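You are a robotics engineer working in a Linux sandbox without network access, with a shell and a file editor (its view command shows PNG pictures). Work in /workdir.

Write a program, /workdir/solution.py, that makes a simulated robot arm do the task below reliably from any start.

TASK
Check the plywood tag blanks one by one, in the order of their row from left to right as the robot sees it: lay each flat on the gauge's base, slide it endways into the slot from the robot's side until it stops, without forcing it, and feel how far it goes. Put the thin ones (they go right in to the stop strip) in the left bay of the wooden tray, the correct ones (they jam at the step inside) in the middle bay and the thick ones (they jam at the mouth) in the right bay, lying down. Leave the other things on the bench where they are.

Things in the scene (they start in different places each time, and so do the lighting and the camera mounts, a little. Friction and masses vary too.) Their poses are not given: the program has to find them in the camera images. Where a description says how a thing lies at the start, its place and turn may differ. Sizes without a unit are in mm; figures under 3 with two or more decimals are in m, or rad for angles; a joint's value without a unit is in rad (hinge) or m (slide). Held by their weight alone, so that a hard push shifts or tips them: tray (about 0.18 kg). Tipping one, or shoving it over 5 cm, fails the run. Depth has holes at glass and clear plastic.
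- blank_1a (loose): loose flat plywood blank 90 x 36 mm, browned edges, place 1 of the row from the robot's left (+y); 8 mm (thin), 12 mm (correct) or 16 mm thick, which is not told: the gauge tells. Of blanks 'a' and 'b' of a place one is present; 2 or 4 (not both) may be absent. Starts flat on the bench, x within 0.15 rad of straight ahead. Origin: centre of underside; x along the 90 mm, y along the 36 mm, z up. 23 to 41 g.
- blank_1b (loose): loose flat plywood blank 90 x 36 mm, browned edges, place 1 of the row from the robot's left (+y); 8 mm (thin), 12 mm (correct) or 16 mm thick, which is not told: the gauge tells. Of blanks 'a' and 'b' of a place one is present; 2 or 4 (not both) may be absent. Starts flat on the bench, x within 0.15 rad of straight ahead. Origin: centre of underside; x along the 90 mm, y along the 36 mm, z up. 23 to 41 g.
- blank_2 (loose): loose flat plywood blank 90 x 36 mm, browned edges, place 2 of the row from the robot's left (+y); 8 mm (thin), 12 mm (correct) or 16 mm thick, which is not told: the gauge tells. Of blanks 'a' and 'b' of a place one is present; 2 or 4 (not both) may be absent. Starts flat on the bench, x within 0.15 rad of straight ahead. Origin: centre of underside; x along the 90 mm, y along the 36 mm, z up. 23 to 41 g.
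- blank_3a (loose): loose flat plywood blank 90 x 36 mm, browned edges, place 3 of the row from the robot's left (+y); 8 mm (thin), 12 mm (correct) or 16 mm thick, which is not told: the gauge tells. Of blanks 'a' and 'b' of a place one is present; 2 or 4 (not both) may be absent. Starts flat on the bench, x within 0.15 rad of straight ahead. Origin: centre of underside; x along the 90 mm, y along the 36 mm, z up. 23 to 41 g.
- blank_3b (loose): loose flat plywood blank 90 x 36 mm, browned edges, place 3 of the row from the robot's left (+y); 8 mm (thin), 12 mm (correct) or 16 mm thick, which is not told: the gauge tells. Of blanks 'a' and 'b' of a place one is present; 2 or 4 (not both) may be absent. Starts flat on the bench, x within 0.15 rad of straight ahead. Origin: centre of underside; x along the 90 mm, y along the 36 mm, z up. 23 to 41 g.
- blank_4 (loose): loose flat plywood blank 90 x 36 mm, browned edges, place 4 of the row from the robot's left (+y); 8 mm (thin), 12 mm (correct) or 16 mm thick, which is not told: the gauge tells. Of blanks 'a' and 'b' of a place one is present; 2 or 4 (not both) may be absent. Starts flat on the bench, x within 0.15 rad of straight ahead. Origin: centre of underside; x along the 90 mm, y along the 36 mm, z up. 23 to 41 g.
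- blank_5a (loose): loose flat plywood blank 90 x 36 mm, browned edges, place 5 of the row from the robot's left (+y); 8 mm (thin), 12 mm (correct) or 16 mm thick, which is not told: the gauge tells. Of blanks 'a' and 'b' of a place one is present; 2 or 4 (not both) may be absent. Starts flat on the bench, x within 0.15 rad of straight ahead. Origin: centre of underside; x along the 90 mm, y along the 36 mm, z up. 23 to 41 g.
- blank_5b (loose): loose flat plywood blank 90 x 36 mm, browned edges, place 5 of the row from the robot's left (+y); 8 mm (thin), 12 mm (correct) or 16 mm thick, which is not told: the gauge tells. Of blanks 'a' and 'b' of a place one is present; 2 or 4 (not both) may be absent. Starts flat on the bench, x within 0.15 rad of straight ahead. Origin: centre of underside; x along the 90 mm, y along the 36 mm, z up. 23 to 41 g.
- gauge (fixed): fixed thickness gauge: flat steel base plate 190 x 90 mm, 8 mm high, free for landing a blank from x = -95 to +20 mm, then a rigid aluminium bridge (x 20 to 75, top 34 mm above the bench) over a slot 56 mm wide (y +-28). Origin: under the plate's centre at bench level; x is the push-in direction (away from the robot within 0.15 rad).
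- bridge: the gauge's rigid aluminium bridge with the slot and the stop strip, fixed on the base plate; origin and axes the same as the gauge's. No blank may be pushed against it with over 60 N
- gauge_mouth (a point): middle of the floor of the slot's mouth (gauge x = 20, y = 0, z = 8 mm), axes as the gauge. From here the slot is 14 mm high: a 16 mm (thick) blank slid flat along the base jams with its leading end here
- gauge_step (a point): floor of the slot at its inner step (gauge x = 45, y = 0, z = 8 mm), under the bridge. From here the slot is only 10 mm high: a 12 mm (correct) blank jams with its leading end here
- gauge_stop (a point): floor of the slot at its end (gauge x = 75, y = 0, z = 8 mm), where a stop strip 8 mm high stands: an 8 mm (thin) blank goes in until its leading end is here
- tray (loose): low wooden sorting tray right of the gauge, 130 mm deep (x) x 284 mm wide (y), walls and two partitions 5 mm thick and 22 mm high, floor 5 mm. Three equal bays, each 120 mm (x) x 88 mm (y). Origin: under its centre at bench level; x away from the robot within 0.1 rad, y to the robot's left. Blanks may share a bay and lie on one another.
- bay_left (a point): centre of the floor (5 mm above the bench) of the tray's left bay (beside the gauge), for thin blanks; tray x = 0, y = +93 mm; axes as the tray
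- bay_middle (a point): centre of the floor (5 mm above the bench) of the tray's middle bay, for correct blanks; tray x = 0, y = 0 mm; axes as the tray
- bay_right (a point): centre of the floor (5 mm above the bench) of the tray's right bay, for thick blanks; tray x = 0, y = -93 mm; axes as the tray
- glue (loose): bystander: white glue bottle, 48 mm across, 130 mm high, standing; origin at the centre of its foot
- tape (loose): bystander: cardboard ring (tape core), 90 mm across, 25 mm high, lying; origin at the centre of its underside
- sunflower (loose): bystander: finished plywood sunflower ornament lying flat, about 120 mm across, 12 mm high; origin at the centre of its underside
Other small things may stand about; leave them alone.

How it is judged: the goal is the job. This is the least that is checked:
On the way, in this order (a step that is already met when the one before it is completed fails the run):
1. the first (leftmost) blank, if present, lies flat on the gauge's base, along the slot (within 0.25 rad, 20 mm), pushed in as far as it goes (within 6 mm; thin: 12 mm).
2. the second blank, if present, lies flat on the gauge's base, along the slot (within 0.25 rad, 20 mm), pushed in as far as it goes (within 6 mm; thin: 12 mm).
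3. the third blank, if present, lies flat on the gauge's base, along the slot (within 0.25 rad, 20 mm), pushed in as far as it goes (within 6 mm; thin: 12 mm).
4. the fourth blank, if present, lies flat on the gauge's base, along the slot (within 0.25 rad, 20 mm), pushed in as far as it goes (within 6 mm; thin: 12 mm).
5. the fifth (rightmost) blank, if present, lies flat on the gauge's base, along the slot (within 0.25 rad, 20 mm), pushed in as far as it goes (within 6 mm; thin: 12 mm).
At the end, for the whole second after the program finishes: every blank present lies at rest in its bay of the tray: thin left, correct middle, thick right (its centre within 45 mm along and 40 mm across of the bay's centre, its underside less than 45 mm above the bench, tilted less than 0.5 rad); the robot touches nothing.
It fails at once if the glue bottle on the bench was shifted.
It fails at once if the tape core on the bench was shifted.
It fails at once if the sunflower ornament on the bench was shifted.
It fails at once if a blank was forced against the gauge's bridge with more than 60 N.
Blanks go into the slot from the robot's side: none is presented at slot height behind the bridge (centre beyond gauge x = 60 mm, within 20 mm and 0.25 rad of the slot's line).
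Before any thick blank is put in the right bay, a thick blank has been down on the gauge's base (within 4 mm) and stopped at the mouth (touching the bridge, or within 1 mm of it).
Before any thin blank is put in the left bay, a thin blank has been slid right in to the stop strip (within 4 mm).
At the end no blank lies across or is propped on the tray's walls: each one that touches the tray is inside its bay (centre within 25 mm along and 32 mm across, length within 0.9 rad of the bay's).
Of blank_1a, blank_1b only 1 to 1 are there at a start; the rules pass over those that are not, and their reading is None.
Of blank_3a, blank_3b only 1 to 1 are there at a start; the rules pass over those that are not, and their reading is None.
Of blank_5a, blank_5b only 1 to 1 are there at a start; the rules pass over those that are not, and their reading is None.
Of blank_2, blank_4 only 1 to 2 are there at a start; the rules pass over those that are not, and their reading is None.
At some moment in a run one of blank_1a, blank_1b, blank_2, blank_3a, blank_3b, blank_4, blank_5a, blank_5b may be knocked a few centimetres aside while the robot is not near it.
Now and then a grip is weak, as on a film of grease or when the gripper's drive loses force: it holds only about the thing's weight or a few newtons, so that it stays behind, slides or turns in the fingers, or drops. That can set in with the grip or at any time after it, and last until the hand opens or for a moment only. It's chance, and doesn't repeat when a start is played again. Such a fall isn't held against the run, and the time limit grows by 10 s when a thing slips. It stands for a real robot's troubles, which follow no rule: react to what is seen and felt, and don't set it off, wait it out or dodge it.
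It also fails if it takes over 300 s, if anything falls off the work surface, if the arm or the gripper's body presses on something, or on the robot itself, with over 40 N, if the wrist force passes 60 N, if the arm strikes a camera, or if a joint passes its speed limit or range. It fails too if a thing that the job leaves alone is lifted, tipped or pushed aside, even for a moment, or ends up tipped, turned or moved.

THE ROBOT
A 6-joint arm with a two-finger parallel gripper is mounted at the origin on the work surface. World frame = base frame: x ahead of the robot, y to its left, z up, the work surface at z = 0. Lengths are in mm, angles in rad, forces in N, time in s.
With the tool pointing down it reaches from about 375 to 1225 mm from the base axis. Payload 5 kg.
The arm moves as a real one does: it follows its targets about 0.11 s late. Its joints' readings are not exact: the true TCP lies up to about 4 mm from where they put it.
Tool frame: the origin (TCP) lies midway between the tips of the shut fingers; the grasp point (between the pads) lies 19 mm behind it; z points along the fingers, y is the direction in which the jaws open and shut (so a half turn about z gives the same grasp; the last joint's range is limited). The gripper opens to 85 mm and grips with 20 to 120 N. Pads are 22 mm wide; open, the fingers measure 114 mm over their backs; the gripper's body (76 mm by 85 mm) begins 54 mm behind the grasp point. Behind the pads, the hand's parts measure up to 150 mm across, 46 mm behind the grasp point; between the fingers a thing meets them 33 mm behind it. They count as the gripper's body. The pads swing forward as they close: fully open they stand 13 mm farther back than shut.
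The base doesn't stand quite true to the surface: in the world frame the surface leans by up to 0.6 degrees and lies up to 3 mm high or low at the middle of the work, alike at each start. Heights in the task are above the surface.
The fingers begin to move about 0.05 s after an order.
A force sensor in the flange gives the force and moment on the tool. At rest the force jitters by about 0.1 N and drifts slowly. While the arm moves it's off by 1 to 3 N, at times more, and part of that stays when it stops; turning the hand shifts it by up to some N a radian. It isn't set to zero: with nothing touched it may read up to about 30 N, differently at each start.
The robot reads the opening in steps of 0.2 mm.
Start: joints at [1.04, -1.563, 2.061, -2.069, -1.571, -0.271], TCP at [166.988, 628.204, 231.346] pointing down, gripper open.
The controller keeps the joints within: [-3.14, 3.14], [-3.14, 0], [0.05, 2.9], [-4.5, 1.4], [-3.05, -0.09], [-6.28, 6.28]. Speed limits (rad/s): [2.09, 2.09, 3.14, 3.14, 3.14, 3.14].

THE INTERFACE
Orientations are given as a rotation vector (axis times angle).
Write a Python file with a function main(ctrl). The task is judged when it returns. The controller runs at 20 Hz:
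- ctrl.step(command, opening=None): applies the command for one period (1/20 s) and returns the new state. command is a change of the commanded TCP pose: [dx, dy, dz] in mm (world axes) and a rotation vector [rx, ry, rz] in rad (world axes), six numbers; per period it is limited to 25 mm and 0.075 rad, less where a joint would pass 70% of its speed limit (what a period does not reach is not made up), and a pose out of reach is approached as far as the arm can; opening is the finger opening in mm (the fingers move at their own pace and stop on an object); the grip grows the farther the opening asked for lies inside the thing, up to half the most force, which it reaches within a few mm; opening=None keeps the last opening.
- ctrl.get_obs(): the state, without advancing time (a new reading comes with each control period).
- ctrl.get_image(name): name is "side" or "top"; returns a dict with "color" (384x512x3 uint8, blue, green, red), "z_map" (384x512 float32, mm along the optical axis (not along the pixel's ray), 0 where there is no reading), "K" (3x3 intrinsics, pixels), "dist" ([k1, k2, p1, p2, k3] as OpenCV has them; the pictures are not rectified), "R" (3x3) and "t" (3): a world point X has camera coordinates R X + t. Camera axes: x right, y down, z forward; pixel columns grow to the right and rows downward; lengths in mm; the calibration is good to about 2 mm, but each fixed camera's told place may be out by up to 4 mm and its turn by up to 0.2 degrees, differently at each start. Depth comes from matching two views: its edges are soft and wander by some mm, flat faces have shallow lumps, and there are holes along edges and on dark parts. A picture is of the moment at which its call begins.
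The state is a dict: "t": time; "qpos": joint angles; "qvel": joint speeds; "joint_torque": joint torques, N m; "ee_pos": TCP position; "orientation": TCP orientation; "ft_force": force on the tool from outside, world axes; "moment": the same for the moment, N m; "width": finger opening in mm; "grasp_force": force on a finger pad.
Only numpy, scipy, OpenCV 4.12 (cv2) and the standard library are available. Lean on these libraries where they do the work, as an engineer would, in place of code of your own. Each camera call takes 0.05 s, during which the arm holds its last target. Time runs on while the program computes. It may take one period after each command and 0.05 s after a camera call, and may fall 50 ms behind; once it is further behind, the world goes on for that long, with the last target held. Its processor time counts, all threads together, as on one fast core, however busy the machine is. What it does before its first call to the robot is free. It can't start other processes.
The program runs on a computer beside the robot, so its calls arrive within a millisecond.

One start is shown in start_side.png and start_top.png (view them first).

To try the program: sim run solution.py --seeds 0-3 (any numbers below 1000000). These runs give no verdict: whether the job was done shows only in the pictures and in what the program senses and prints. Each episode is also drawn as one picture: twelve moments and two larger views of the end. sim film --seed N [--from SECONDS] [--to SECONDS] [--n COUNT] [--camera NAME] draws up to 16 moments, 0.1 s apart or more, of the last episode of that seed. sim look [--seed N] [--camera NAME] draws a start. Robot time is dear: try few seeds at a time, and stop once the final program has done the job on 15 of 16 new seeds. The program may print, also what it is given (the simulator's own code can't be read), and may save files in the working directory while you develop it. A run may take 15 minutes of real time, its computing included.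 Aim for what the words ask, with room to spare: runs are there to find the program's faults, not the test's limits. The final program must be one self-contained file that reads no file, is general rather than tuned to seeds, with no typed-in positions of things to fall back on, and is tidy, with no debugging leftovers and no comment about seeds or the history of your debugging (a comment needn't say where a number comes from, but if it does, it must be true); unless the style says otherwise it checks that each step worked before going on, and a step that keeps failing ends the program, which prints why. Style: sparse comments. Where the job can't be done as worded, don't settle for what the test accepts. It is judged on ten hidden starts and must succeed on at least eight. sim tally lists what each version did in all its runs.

View /workdir/start_side.png

View /workdir/start_top.png

```bash
cd /workdir; ls -la; sim --help; sim run --help; sim look --help; sim film --help; nproc; python3 -c "import cv2,scipy;print(cv2.__version__, scipy.__version__)"
```

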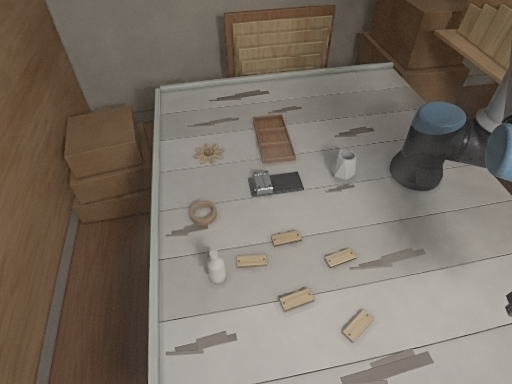

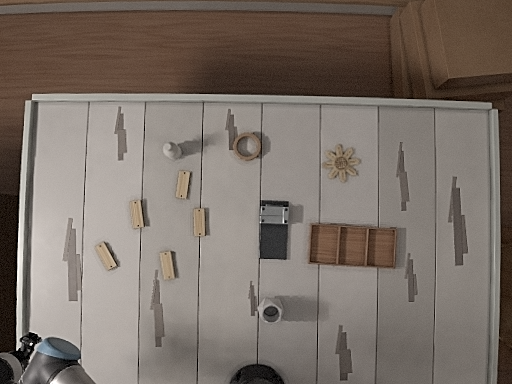

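```text
total 512
drwxr-xr-x  3 agent agent   4096 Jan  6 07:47 .
drwxr-xr-x 23 root  root    4096 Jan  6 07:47 ..
drwxr-xr-x  2 agent agent   4096 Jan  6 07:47 pics
-rw-r--r--  1 agent agent 242761 Jan  1  1970 start_side.png
-rw-r--r--  1 agent agent 265373 Jan  1  1970 start_top.png
usage: sim [-h] {run,look,film,tally} ...

positional arguments:
  {run,look,film,tally}

options:
  -h, --help            show this help message and exit
usage: sim run [-h] [--seeds SEEDS] [--film] program

positional arguments:
  program

options:
  -h, --help     show this help message and exit
  --seeds SEEDS
  --film
usage: sim look [-h] [--seed SEED] [--camera CAMERA]

options:
  -h, --help       show this help message and exit
  --seed SEED
  --camera CAMERA
usage: sim film [-h] [--seed SEED] [--from START] [--to STOP] [--n N]
                [--camera CAMERA]

options:
  -h, --help       show this help message and exit
  --seed SEED
  --from START
  --to STOP
  --n N
  --camera CAMERA
4
4.12.0 1.16.1
```

```bash
cd /workdir; mkdir -p data; cat > probe.py <<'E'
import numpy as np, pickle, time, os
def main(ctrl):
    o=ctrl.get_obs()
    d={'obs':o}
    for n in ('top','side'):
        d[n]=[ctrl.get_image(n) for _ in range(3)]
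    k=len(os.listdir('data'))
    name='data/s_%d.pkl'%int(time.time()*1000)
    pickle.dump(d,open(name,'wb'))
    print(name,o)
    for n in ('top','side'):
        print({k:v for k,v in d[n][0].items() if k not in('color','z_map')})
E
sim run probe.py --seeds 0-7; ls data pics
```

```text
seed 0: ran (1.6 s)
  peaks (forces smoothed over 0.04 s; joint_speed as a share of its limit): {'wrist_N': 0.03, 'joint_speed': 0.0}
  printed:
    data/s_1799221729579.pkl {'t': 0.0, 'qpos': array([ 1.03999805, -1.56330091,  2.06120364, -2.06879926, -1.57079945,
           -0.2710055 ]), 'qvel': array([ 1.71227346e-03, -1.11621587e-03, -3.76791713e-03, -1.58952075e-03,
           -3.22586255e-03, -8.31280686e-05]), 'joint_torque': array([ 4.78459371e-01, -4.25622254e+01, -4.12407419e+01, -4.11951950e+00,
            1.31309600e-02,  9.13963151e-03]), 'ee_pos': array([166.98758524, 628.20218181, 231.34436818]), 'orientation': array([-2.49044547e+00, -1.91495895e+00, -1.47753460e-04]), 'ft_force': array([  6.55478923,  12.33183172, -20.63881891]), 'moment': array([ 0.31974531, -0.39783961, -0.13555555]), 'grasp_force': 0.0, 'width': 85.47}
    {'K': array([[477.41888405,   0.        , 260.27696513],
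           [  0.        , 477.41888405, 195.70857136],
           [  0.        ,   0.        ,   1.        ]]), 'dist': array([-0.12987711,  0.        ,  0.        ,  0.        ,  0.        ]), 'R': array([[-5.93792165e-03, -9.99982061e-01, -7.86609139e-04],
           [-9.97674164e-01,  5.97762970e-03, -6.79008865e-02],
           [ 6.79043705e-02,  3.81589471e-04, -9.97691761e-01]]), 't': array([  -4.66353602,  628.22878698, 1517.93401864])}
    {'K': array([[336.44289425,   0.        , 254.60190564],
           [  0.        , 336.44289425, 191.0008112 ],
           [  0.        ,   0.        ,   1.        ]]), 'dist': array([-0.05933184,  0.        ,  0.        ,  0.        ,  0.        ]), 'R': array([[-0.99128087,  0.13164146,  0.00572358],
           [ 0.09363309,  0.73430394, -0.67233219],
           [-0.09270964, -0.66593412, -0.74022744]]), 't': array([ 624.35501424,  -26.96514036, 1222.10679994])}
seed 1: ran (1.6 s)
  peaks (forces smoothed over 0.04 s; joint_speed as a share of its limit): {'wrist_N': 0.03, 'joint_speed': 0.0}
  printed:
    data/s_1799221729641.pkl {'t': 0.0, 'qpos': array([ 1.04000047, -1.56329869,  2.06120026, -2.06880167, -1.57079877,
           -0.2709991 ]), 'qvel': array([-0.00088126,  0.00071204, -0.00321476, -0.0001847 ,  0.00399113,
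            0.00318931]), 'joint_torque': array([ 4.83380812e-01, -4.25919853e+01, -4.12295095e+01, -4.11614915e+00,
            3.82095302e-02,  2.11958170e-02]), 'ee_pos': array([166.98726559, 628.20502043, 231.34536578]), 'orientation': array([-2.49044772e+00, -1.91495280e+00, -1.52539263e-04]), 'ft_force': array([  1.76279407, -11.94628676,  -5.32712473]), 'moment': array([-0.13185022,  0.04085279, -0.12639933]), 'grasp_force': 0.0, 'width': 85.47}
    {'K': array([[477.41888405,   0.        , 260.27696513],
           [  0.        , 477.41888405, 195.70857136],
           [  0.        ,   0.        ,   1.        ]]), 'dist': array([-0.12987711,  0.        ,  0.        ,  0.        ,  0.        ]), 'R': array([[-0.02020817, -0.99978727, -0.00412937],
           [-0.99697714,  0.02046094, -0.07495287],
           [ 0.07502142,  0.00260223, -0.99717853]]), 't': array([  17.56944442,  625.29048315, 1537.02324021])}
    {'K': array([[336.44289425,   0.        , 254.60190564],
           [  0.        , 336.44289425, 191.0008112 ],
           [  0.        ,   0.        ,   1.        ]]), 'dist': array([-0.05933184,  0.        ,  0.        ,  0.        ,  0.        ]), 'R': array([[-0.98568165,  0.16703238, -0.02306228],
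           [ 0.1396774 ,  0.73221913, -0.66659236],
           [-0.09445587, -0.66026914, -0.7450656 ]]), 't': array([ 616.36881742,  -65.36602612, 1243.50872358])}
seed 2: ran (1.6 s)
  peaks (forces smoothed over 0.04 s; joint_speed as a share of its limit): {'wrist_N': 0.03, 'joint_speed': 0.0}
  printed:
    data/s_1799221729565.pkl {'t': 0.0, 'qpos': array([ 1.04000372, -1.56329861,  2.06120182, -2.06879949, -1.5708014 ,
           -0.27099716]), 'qvel': array([-0.00134895, -0.00162956,  0.00237287,  0.00132456,  0.00217386,
           -0.00284086]), 'joint_torque': array([ 4.78540900e-01, -4.26119902e+01, -4.12416288e+01, -4.11997193e+00,
            1.51902471e-02, -1.62860970e-02]), 'ee_pos': array([166.9851176 , 628.2038812 , 231.34408512]), 'orientation': array([-2.49044953e+00, -1.91495680e+00, -1.48527620e-04]), 'ft_force': array([ -0.49246701,  -4.39607182, -17.76223846]), 'moment': array([ 0.13003692,  0.25238237, -0.06523597]), 'grasp_force': 0.0, 'width': 85.47}
    {'K': array([[477.41888405,   0.        , 260.27696513],
           [  0.        , 477.41888405, 195.70857136],
           [  0.        ,   0.        ,   1.        ]]), 'dist': array([-0.12987711,  0.        ,  0.        ,  0.        ,  0.        ]), 'R': array([[ 0.01478982, -0.99973069,  0.01788341],
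           [-0.99729801, -0.01603625, -0.07169038],
           [ 0.07195786, -0.01677481, -0.9972666 ]]), 't': array([ -17.29663818,  630.46835073, 1541.5249842 ])}
    {'K': array([[336.44289425,   0.        , 254.60190564],
           [  0.        , 336.44289425, 191.0008112 ],
           [  0.        ,   0.        ,   1.        ]]), 'dist': array([-0.05933184,  0.        ,  0.        ,  0.        ,  0.        ]), 'R': array([[-0.99314779,  0.11674557, -0.00528607],
           [ 0.0906124 ,  0.74069229, -0.66570588],
           [-0.07380286, -0.66162331, -0.74619551]]), 't': array([ 639.79626904,  -23.9656326 , 1247.77262094])}
seed 3: ran (1.6 s)
  peaks (forces smoothed over 0.04 s; joint_speed as a share of its limit): {'wrist_N': 0.03, 'joint_speed': 0.0}
  printed:
    data/s_1799221729755.pkl {'t': 0.0, 'qpos': array([ 1.04000138, -1.56329904,  2.0611994 , -2.06879976, -1.57079552,
           -0.27100038]), 'qvel': array([-0.0019666 ,  0.0019248 ,  0.00039833,  0.00207113, -0.00083957,
           -0.00196012]), 'joint_torque': array([ 4.59546138e-01, -4.26456006e+01, -4.12467417e+01, -4.09451064e+00,
            2.58996625e-02, -3.19284907e-03]), 'ee_pos': array([166.98583644, 628.20557526, 231.34589226]), 'orientation': array([-2.49044344e+00, -1.91495384e+00, -1.49610319e-04]), 'ft_force': array([5.8784561 , 0.11359919, 0.81702562]), 'moment': array([ 0.00294427, -0.07756926, -0.03937001]), 'grasp_force': 0.0, 'width': 85.47}
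    {'K': array([[477.41888405,   0.        , 260.27696513],
           [  0.        , 477.41888405, 195.70857136],
           [  0.        ,   0.        ,   1.        ]]), 'dist': array([-0.12987711,  0.        ,  0.        ,  0.        ,  0.        ]), 'R': array([[ 0.02341102, -0.99968663, -0.00886329],
           [-0.99851409, -0.02294533, -0.04942806],
           [ 0.0492092 ,  0.01000728, -0.99873836]]), 't': array([   3.35303335,  608.90276022, 1556.0623694 ])}
    {'K': array([[336.44289425,   0.        , 254.60190564],
           [  0.        , 336.44289425, 191.0008112 ],
           [  0.        ,   0.        ,   1.        ]]), 'dist': array([-0.05933184,  0.        ,  0.        ,  0.        ,  0.        ]), 'R': array([[-0.9915738 ,  0.12952599, -0.00209982],
           [ 0.09499317,  0.71599905, -0.69160803],
           [-0.08807774, -0.68597987, -0.72226998]]), 't': array([ 609.99078128,  -11.21535569, 1230.8953865 ])}
seed 4: ran (1.6 s)
  peaks (forces smoothed over 0.04 s; joint_speed as a share of its limit): {'wrist_N': 0.03, 'joint_speed': 0.0}
  printed:
    data/s_1799221734004.pkl {'t': 0.0, 'qpos': array([ 1.04000104, -1.56329859,  2.06120114, -2.06879782, -1.57079827,
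           -0.27100054]), 'qvel': array([-0.00057307,  0.00093902, -0.00107888, -0.0017027 , -0.00182968,
            0.000809  ]), 'joint_torque': array([ 4.74583016e-01, -4.26295989e+01, -4.12468433e+01, -4.11097204e+00,
           -5.10596431e-03, -1.23573744e-02]), 'ee_pos': array([166.98597107, 628.20380909, 231.34429799]), 'orientation': array([-2.49044686e+00, -1.91495612e+00, -1.45223575e-04]), 'ft_force': array([-14.78578913,  -1.36149474,  -4.40071965]), 'moment': array([ 0.00697816,  0.46616567, -0.15842211]), 'grasp_force': 0.0, 'width': 85.47}
    {'K': array([[477.41888405,   0.        , 260.27696513],
           [  0.        , 477.41888405, 195.70857136],
           [  0.        ,   0.        ,   1.        ]]), 'dist': array([-0.12987711,  0.        ,  0.        ,  0.        ,  0.        ]), 'R': array([[ 0.01349375, -0.9998258 , -0.01289507],
           [-0.99686429, -0.01244592, -0.07814534],
           [ 0.07797124,  0.01390911, -0.99685858]]), 't': array([1.50759972e+00, 6.31082015e+02, 1.53936789e+03])}
    {'K': array([[336.44289425,   0.        , 254.60190564],
           [  0.        , 336.44289425, 191.0008112 ],
           [  0.        ,   0.        ,   1.        ]]), 'dist': array([-0.05933184,  0.        ,  0.        ,  0.        ,  0.        ]), 'R': array([[-0.98140896,  0.19190188, -0.00318094],
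           [ 0.14555737,  0.73339059, -0.66404164],
           [-0.12509797, -0.65215942, -0.74768883]]), 't': array([ 596.79066945,  -46.0466276 , 1257.71257404])}
seed 5: ran (1.6 s)
  peaks (forces smoothed over 0.04 s; joint_speed as a share of its limit): {'wrist_N': 0.03, 'joint_speed': 0.0}
  printed:
    data/s_1799221733981.pkl {'t': 0.0, 'qpos': array([ 1.04000156, -1.56330115,  2.06120051, -2.06880345, -1.57079781,
           -0.27100358]), 'qvel': array([ 0.00085593,  0.00400906, -0.00184056, -0.00337603,  0.00105723,
           -0.0001421 ]), 'joint_torque': array([ 4.76827855e-01, -4.26711937e+01, -4.12695747e+01, -4.10051183e+00,
           -1.11971222e-02,  1.06275372e-02]), 'ee_pos': array([166.98646799, 628.2055644 , 231.34697027]), 'orientation': array([-2.49044049e+00, -1.91495827e+00, -1.57795384e-04]), 'ft_force': array([  2.71107514, -14.46436671,  -2.86830799]), 'moment': array([-0.85204342, -0.27844022,  0.59261776]), 'grasp_force': 0.0, 'width': 85.47}
    {'K': array([[477.41888405,   0.        , 260.27696513],
           [  0.        , 477.41888405, 195.70857136],
           [  0.        ,   0.        ,   1.        ]]), 'dist': array([-0.12987711,  0.        ,  0.        ,  0.        ,  0.        ]), 'R': array([[-0.01496665, -0.99983061,  0.01071261],
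           [-0.99785487,  0.01425248, -0.06389471],
           [ 0.06373121, -0.01164592, -0.99789915]]), 't': array([   4.19759973,  616.51594412, 1534.95281561])}
    {'K': array([[336.44289425,   0.        , 254.60190564],
           [  0.        , 336.44289425, 191.0008112 ],
           [  0.        ,   0.        ,   1.        ]]), 'dist': array([-0.05933184,  0.        ,  0.        ,  0.        ,  0.        ]), 'R': array([[-0.98755617,  0.15510042, -0.02601285],
           [ 0.13161948,  0.72458882, -0.67649638],
           [-0.08607625, -0.67150197, -0.7359864 ]]), 't': array([ 614.41316366,  -37.52387822, 1237.43726665])}
seed 6: ran (1.6 s)
  peaks (forces smoothed over 0.04 s; joint_speed as a share of its limit): {'wrist_N': 0.03, 'joint_speed': 0.0}
  printed:
    data/s_1799221733866.pkl {'t': 0.0, 'qpos': array([ 1.03999783, -1.56330155,  2.06120042, -2.0688008 , -1.57080221,
           -0.27099758]), 'qvel': array([-0.00219066,  0.00328445,  0.00026419, -0.00199883, -0.00130019,
            0.0010888 ]), 'joint_torque': array([ 4.67525931e-01, -4.26319943e+01, -4.12431304e+01, -4.08970420e+00,
            3.69099723e-02,  1.02099010e-02]), 'ee_pos': array([166.9895351 , 628.20365881, 231.34695522]), 'orientation': array([-2.49045368e+00, -1.91494914e+00, -1.57233510e-04]), 'ft_force': array([-6.32717054, 16.49516022,  1.81418042]), 'moment': array([0.43616901, 0.14345019, 0.17600877]), 'grasp_force': 0.0, 'width': 85.47}
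    {'K': array([[477.41888405,   0.        , 260.27696513],
           [  0.        , 477.41888405, 195.70857136],
           [  0.        ,   0.        ,   1.        ]]), 'dist': array([-0.12987711,  0.        ,  0.        ,  0.        ,  0.        ]), 'R': array([[ 1.19452191e-02, -9.99928651e-01, -6.40749470e-05],
           [-9.98402226e-01, -1.19234449e-02, -5.52342799e-02],
           [ 5.52295750e-02,  7.23758145e-04, -9.98473420e-01]]), 't': array([ -19.62747967,  631.28592429, 1539.71345042])}
    {'K': array([[336.44289425,   0.        , 254.60190564],
           [  0.        , 336.44289425, 191.0008112 ],
           [  0.        ,   0.        ,   1.        ]]), 'dist': array([-0.05933184,  0.        ,  0.        ,  0.        ,  0.        ]), 'R': array([[-0.98851788,  0.15086258,  0.00853666],
           [ 0.1047377 ,  0.72481843, -0.6809319 ],
           [-0.10891468, -0.67221925, -0.73229698]]), 't': array([ 606.36539366,  -11.56319441, 1239.49054922])}
seed 7: ran (1.6 s)
  peaks (forces smoothed over 0.04 s; joint_speed as a share of its limit): {'wrist_N': 0.03, 'joint_speed': 0.0}
  printed:
    data/s_1799221733978.pkl {'t': 0.0, 'qpos': array([ 1.03999872, -1.56329851,  2.0611999 , -2.06880438, -1.57079825,
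           -0.2710028 ]), 'qvel': array([-0.00165873,  0.00019258,  0.00018605,  0.00030915,  0.00301118,
           -0.00225104]), 'joint_torque': array([ 4.73993721e-01, -4.26064069e+01, -4.12615252e+01, -4.06806075e+00,
           -2.19938464e-03, -3.14996403e-02]), 'ee_pos': array([166.98873819, 628.20566493, 231.34579877]), 'orientation': array([-2.49044461e+00, -1.91495426e+00, -1.56430554e-04]), 'ft_force': array([  3.48337445, -11.56893976,   1.2493489 ]), 'moment': array([-0.24530907, -0.07444143,  0.02175109]), 'grasp_force': 0.0, 'width': 85.47}
    {'K': array([[477.41888405,   0.        , 260.27696513],
           [  0.        , 477.41888405, 195.70857136],
           [  0.        ,   0.        ,   1.        ]]), 'dist': array([-0.12987711,  0.        ,  0.        ,  0.        ,  0.        ]), 'R': array([[ 0.02903695, -0.99950413, -0.01218022],
           [-0.99666478, -0.02802047, -0.07664316],
           [ 0.07626386,  0.01436508, -0.99698419]]), 't': array([  -3.21008241,  623.78249277, 1519.89959454])}
    {'K': array([[336.44289425,   0.        , 254.60190564],
           [  0.        , 336.44289425, 191.0008112 ],
           [  0.        ,   0.        ,   1.        ]]), 'dist': array([-0.05933184,  0.        ,  0.        ,  0.        ,  0.        ]), 'R': array([[-0.98484673,  0.17129944, -0.02708165],
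           [ 0.14765857,  0.74632584, -0.64899514],
           [-0.09096077, -0.64315958, -0.7603104 ]]), 't': array([ 602.39919028,  -77.21780315, 1230.79787537])}
8 run
data:
s_1799221729565.pkl
s_1799221729579.pkl
s_1799221729641.pkl
s_1799221729755.pkl
s_1799221733866.pkl
s_1799221733978.pkl
s_1799221733981.pkl
s_1799221734004.pkl

pics:
```

```bash
cd /workdir; cat > v.py <<'E'
import numpy as np, cv2, pickle, glob
def ortho(im,z,res=1.0,x=(250,1000),y=(-500,700),key='color'):
    xs=np.arange(x[1],x[0],-res); ys=np.arange(y[1],y[0],-res)
    X,Y=np.meshgrid(xs,ys,indexing='ij')
    P=np.stack([X,Y,np.full_like(X,z)],-1)@im['R'].T+im['t']
    u=P[...,0]/P[...,2];v=P[...,1]/P[...,2];s=1+im['dist'][0]*(u*u+v*v)
    K=im['K']
    return cv2.remap(im[key],(K[0,0]*u*s+K[0,2]).astype('f4'),(K[1,1]*v*s+K[1,2]).astype('f4'),cv2.INTER_CUBIC if key=='color' else cv2.INTER_NEAREST)
def cloud(im):
    v,u=np.mgrid[:384,:512]
    n=cv2.undistortPoints(np.stack([u,v],-1).reshape(-1,1,2).astype('f8'),im['K'],im['dist']).reshape(384,512,2)
    z=im['z_map']
    return (np.dstack([n*z[...,None],z])-im['t'])@im['R']
if __name__=='__main__':
    D=[pickle.load(open(f,'rb')) for f in sorted(glob.glob('data/s_*'))]
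    ims=[ortho(d['top'][0],10,1.5) for d in D]
    cv2.imwrite('a.png',np.vstack([np.hstack(ims[i:i+2]) for i in range(0,8,2)]))
    d=D[1]; out=[]
    for n in('top','side'):
        im=d[n][0]; im['h']=np.where(im['z_map']>0,cloud(im)[...,2],-100).astype('f4')
        h=ortho(im,10,1.3,key='h'); c=cv2.applyColorMap(np.clip((h+10)*5,0,255).astype('u1'),cv2.COLORMAP_TURBO); c[h<-90]=0
        out.append(np.hstack([ortho(im,10,1.3),c]))
    cv2.imwrite('b.png',np.vstack(out))
E
python3 v.py
```

View /workdir/a.png

View /workdir/b.png

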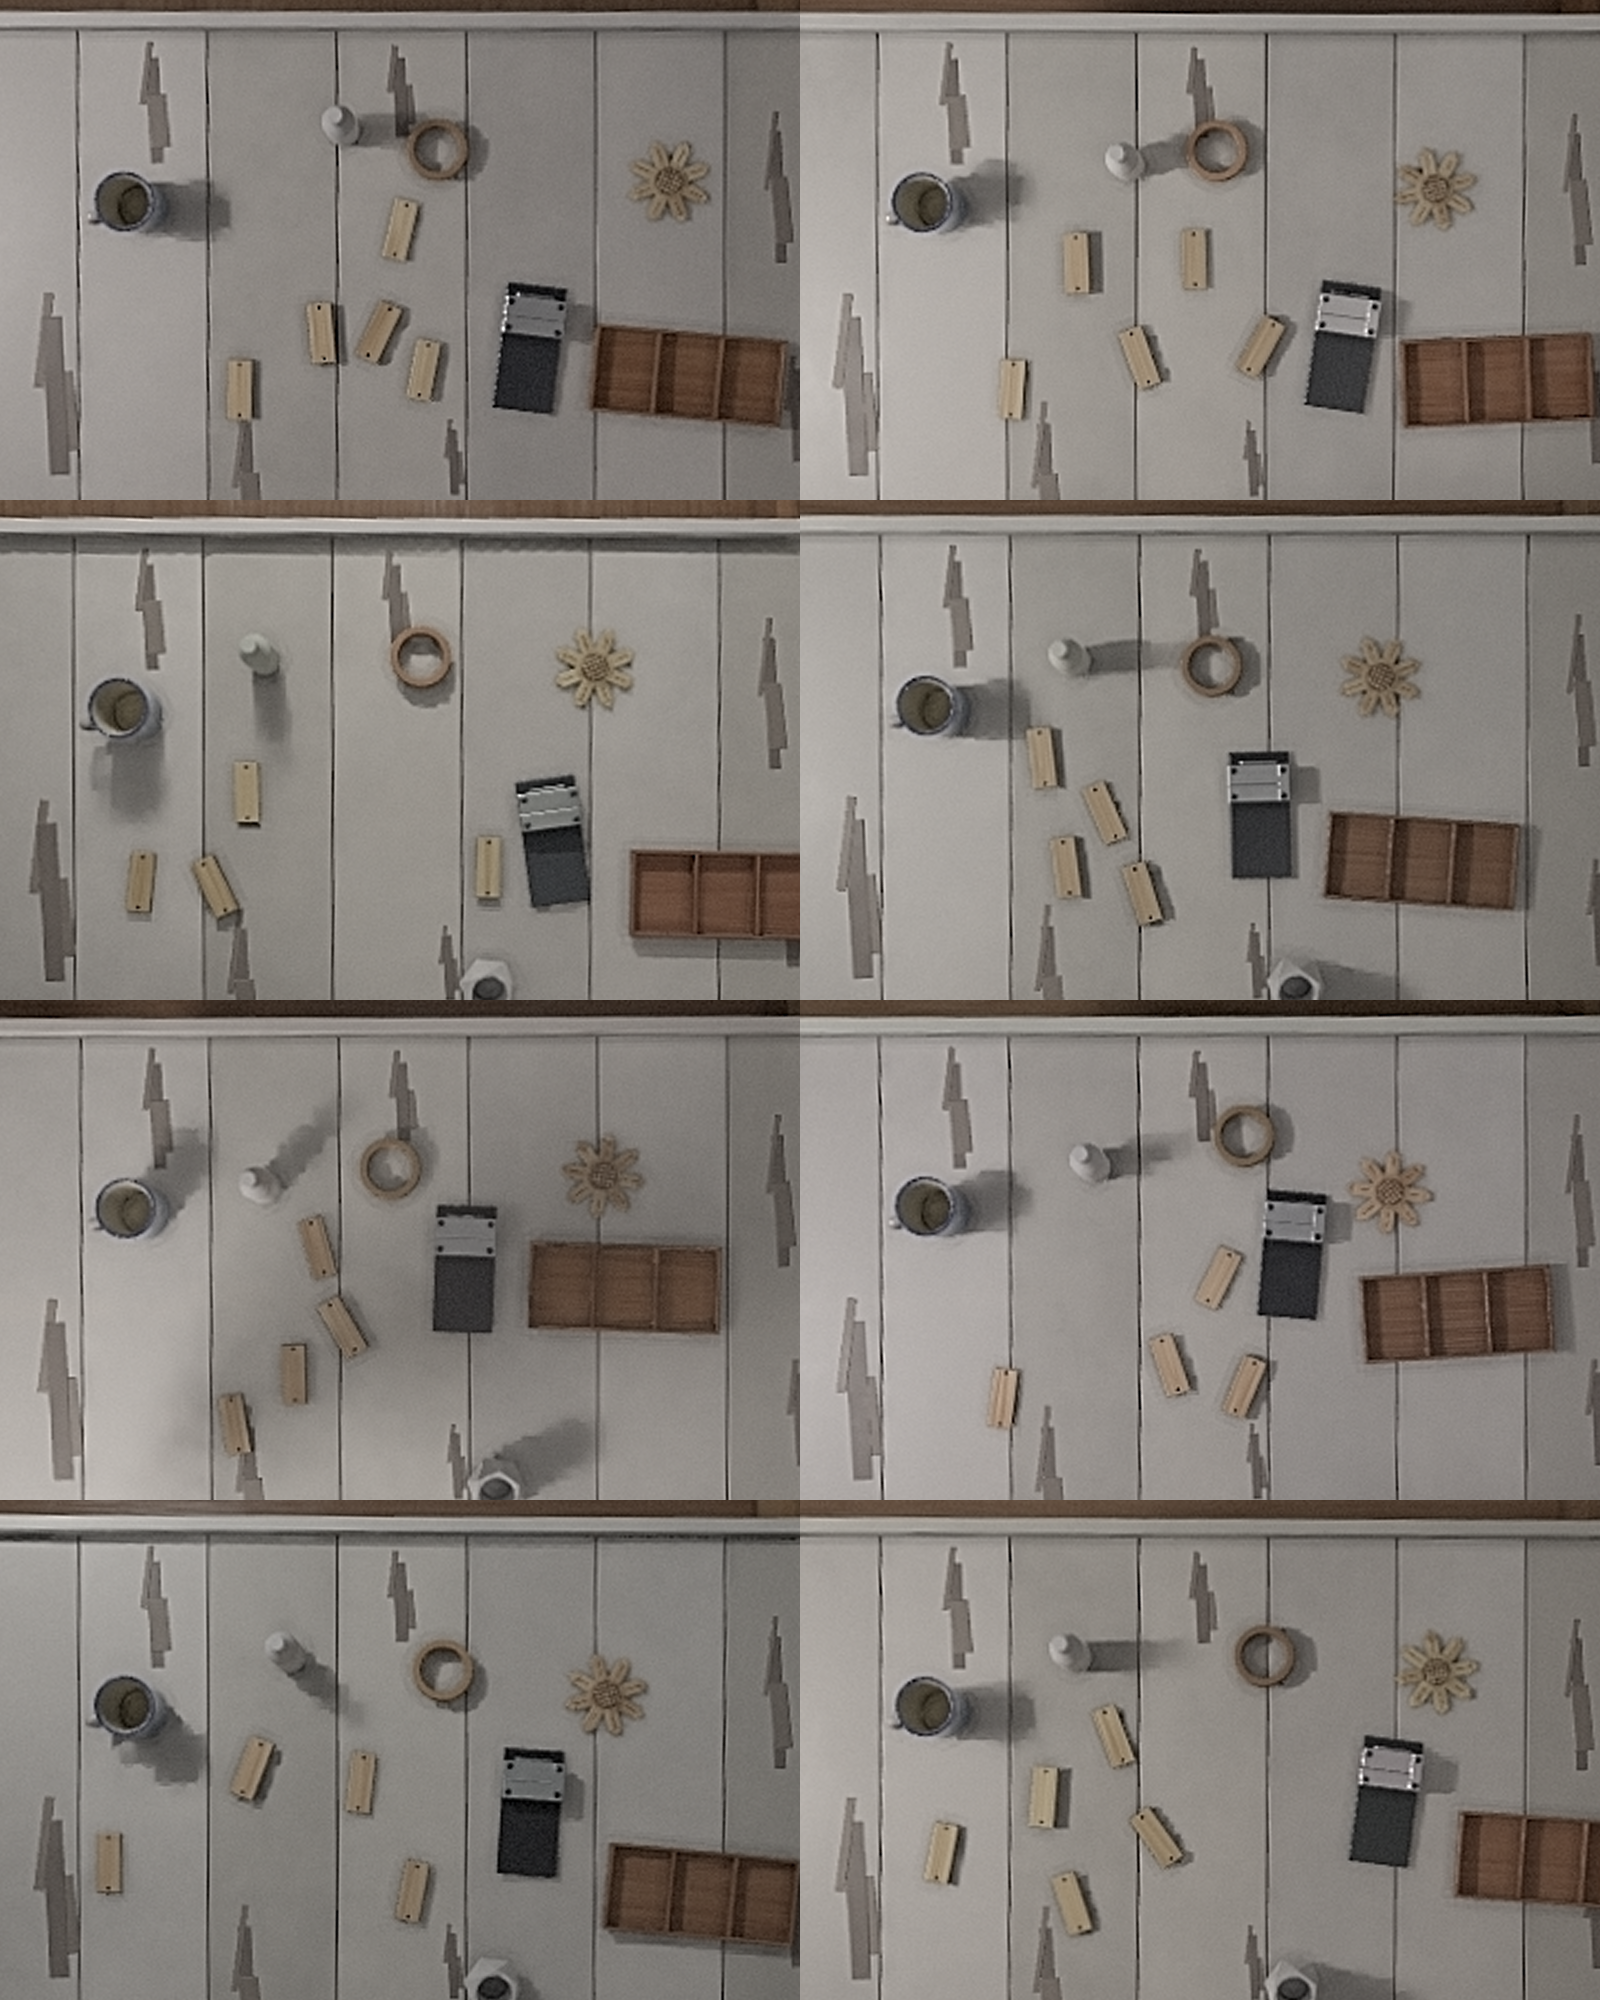

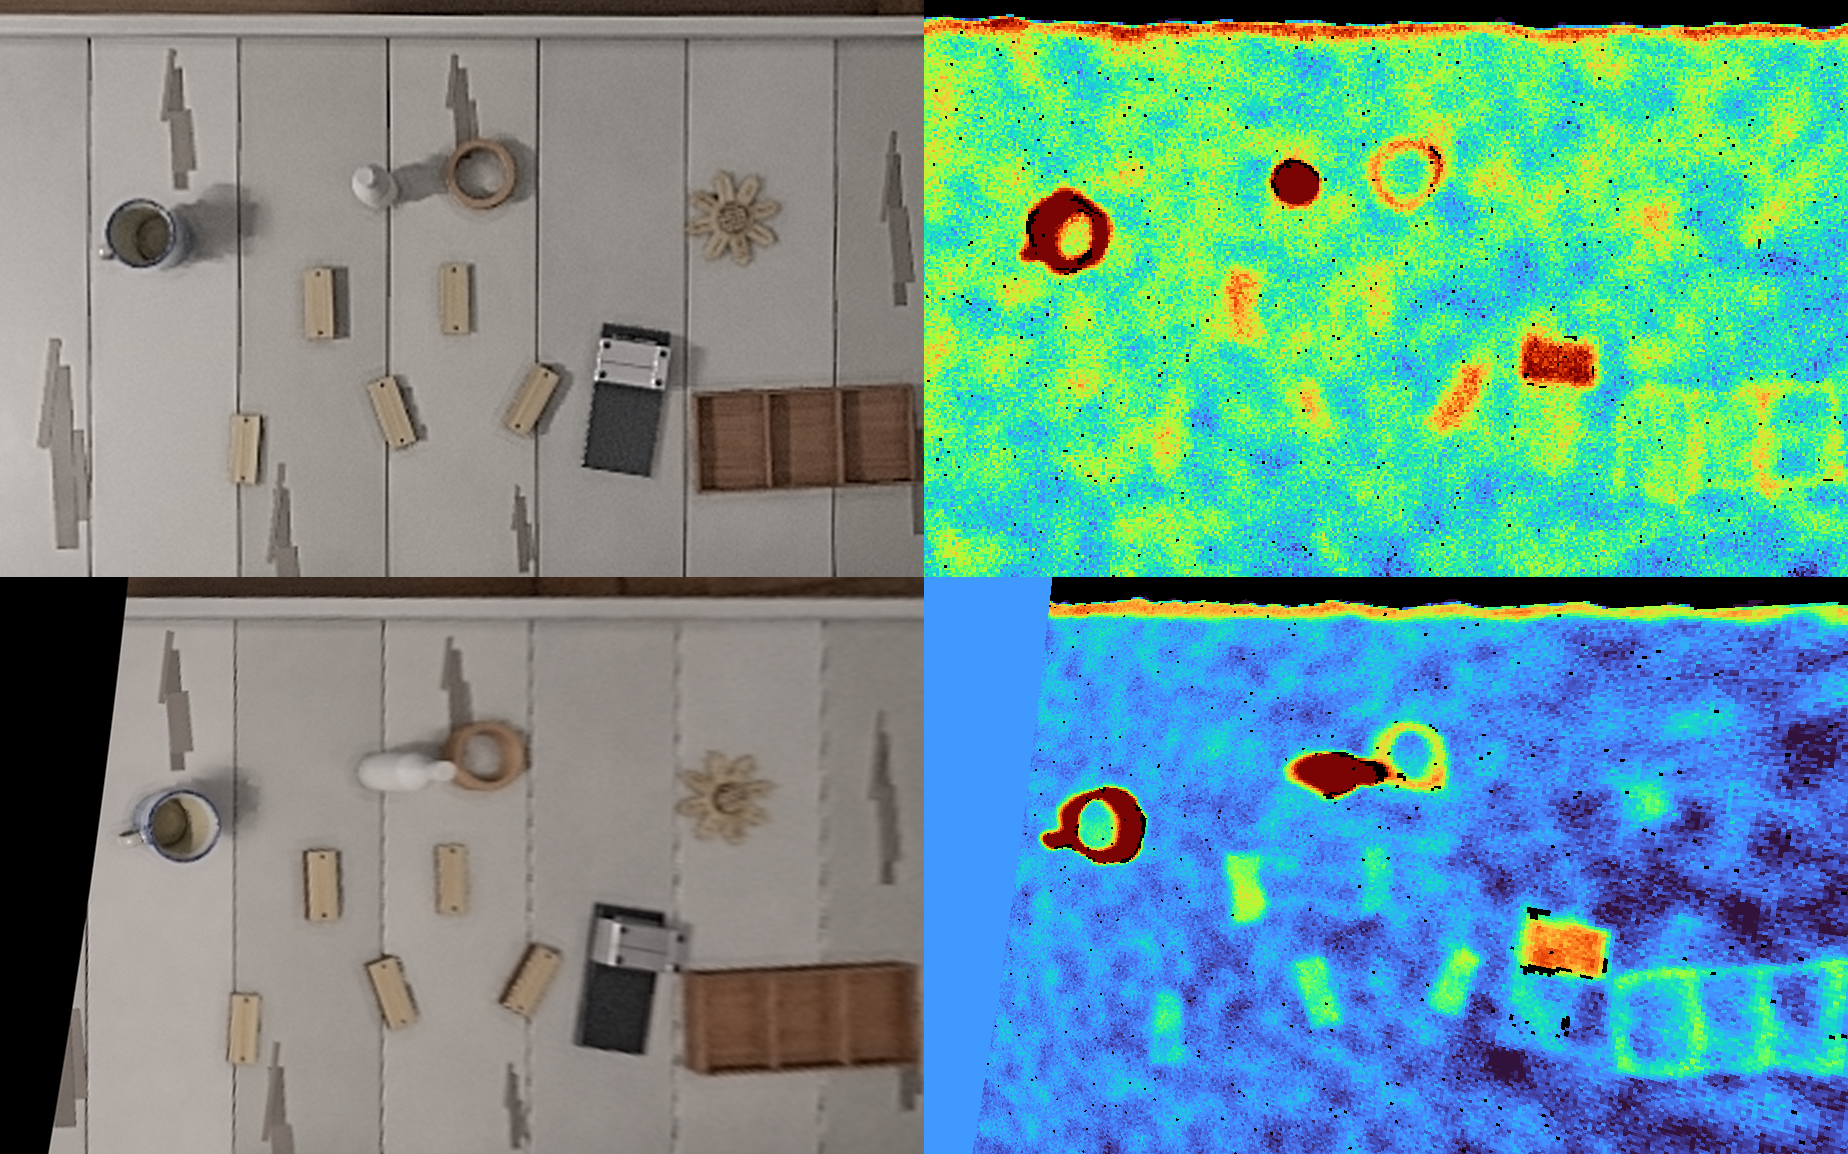

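```bash
cd /workdir; cat > v2.py <<'E'
from v import *
D=[pickle.load(open(f,'rb')) for f in sorted(glob.glob('data/s_*'))]
rows=[]
for d in D:
    for n in('top','side'):
        im=d[n][0]; P=cloud(im).reshape(-1,3); m=(P[:,0]>300)&(P[:,0]<900)&(abs(P[:,1]-50)<600)&(abs(P[:,2])<30); P=P[m]
        for _ in range(4):
            A=np.c_[P[:,0]-550,P[:,1],np.ones(len(P))]; c=np.linalg.lstsq(A,P[:,2],rcond=None)[0]; r=P[:,2]-A@c; P=P[abs(r)<2.2*r.std()]
        print(n,np.round(c*[1000,1000,1],1),round(r.std(),1),np.round(-im['R'].T@im['t']),end=' | ')
    print()
for i in (0,2,4):
    im=dict(D[i]['top'][0]); im['color']=np.mean([a['color'] for a in D[i]['top']],0).astype('f4')
    o=np.clip(ortho(im,10,1.5,(300,900),(-600,500)),1,255); o=cv2.GaussianBlur(o,(0,0),1)
    L=np.log(o); L-=np.median(L.reshape(-1,3),0)
    a=L[...,2]-L[...,0]; b=L[...,2]-L[...,1]; 
    f=lambda x,lo,hi: cv2.applyColorMap(np.clip((x-lo)/(hi-lo)*255,0,255).astype('u1'),cv2.COLORMAP_TURBO)
    rows.append(np.hstack([f(a,0,1),f(b,0,.5),f(a-2*b,-.2,.2)]))
cv2.imwrite('a.png',np.vstack(rows))
d=D[1]
cv2.imwrite('b.png',np.hstack([ortho(d['top'][0],8,.4,(350,650),(-250,150)),ortho(d['side'][0],8,.4,(350,650),(-250,150))]))
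E
python3 v2.py
```

View /workdir/a.png

View /workdir/b.png

```text
top [ 9.1  1.  -7.5] 4.7 [ 518.   19. 1583.] | side [11.5  3.2 -1.9] 2.7 [730. 769. 919.] | 
top [4.9 1.9 9.5] 4.4 [ 524.   -9. 1557.] | side [ 3.7  3.8 -1.7] 2.5 [735. 751. 883.] | 
top [  2.7   4.3 -13.1] 4.9 [5.08e+02 1.00e+00 1.58e+03] | side [ 5.9  1.  -1.7] 2.5 [734. 766. 897.] | 
top [ 5.1 -0.4 -0.6] 4.7 [ 531.    2. 1584.] | side [ 9.1 -1.5 -3.4] 2.5 [714. 773. 883.] | 
top [ 7.2 -1.8  4.1] 4.6 [ 545.  -13. 1572.] | side [11.6  1.  -4.8] 2.7 [736. 750. 895.] | 
top [ 8.7  1.  -0.9] 4.6 [ 506.   -8. 1563.] | side [ 8.2  1.6 -3.1] 2.6 [717. 746. 902.] | 
top [5.9 1.3 0.6] 4.6 [ 517.   13. 1571.] | side [ 8.2  3.8 -2.5] 2.7 [718. 763. 901.] | 
top [ 5.8  0.7 -2.8] 5.0 [ 509.  -12. 1584.] | side [ 6.6  4.6 -3.3] 2.6 [750. 739. 912.] |
```

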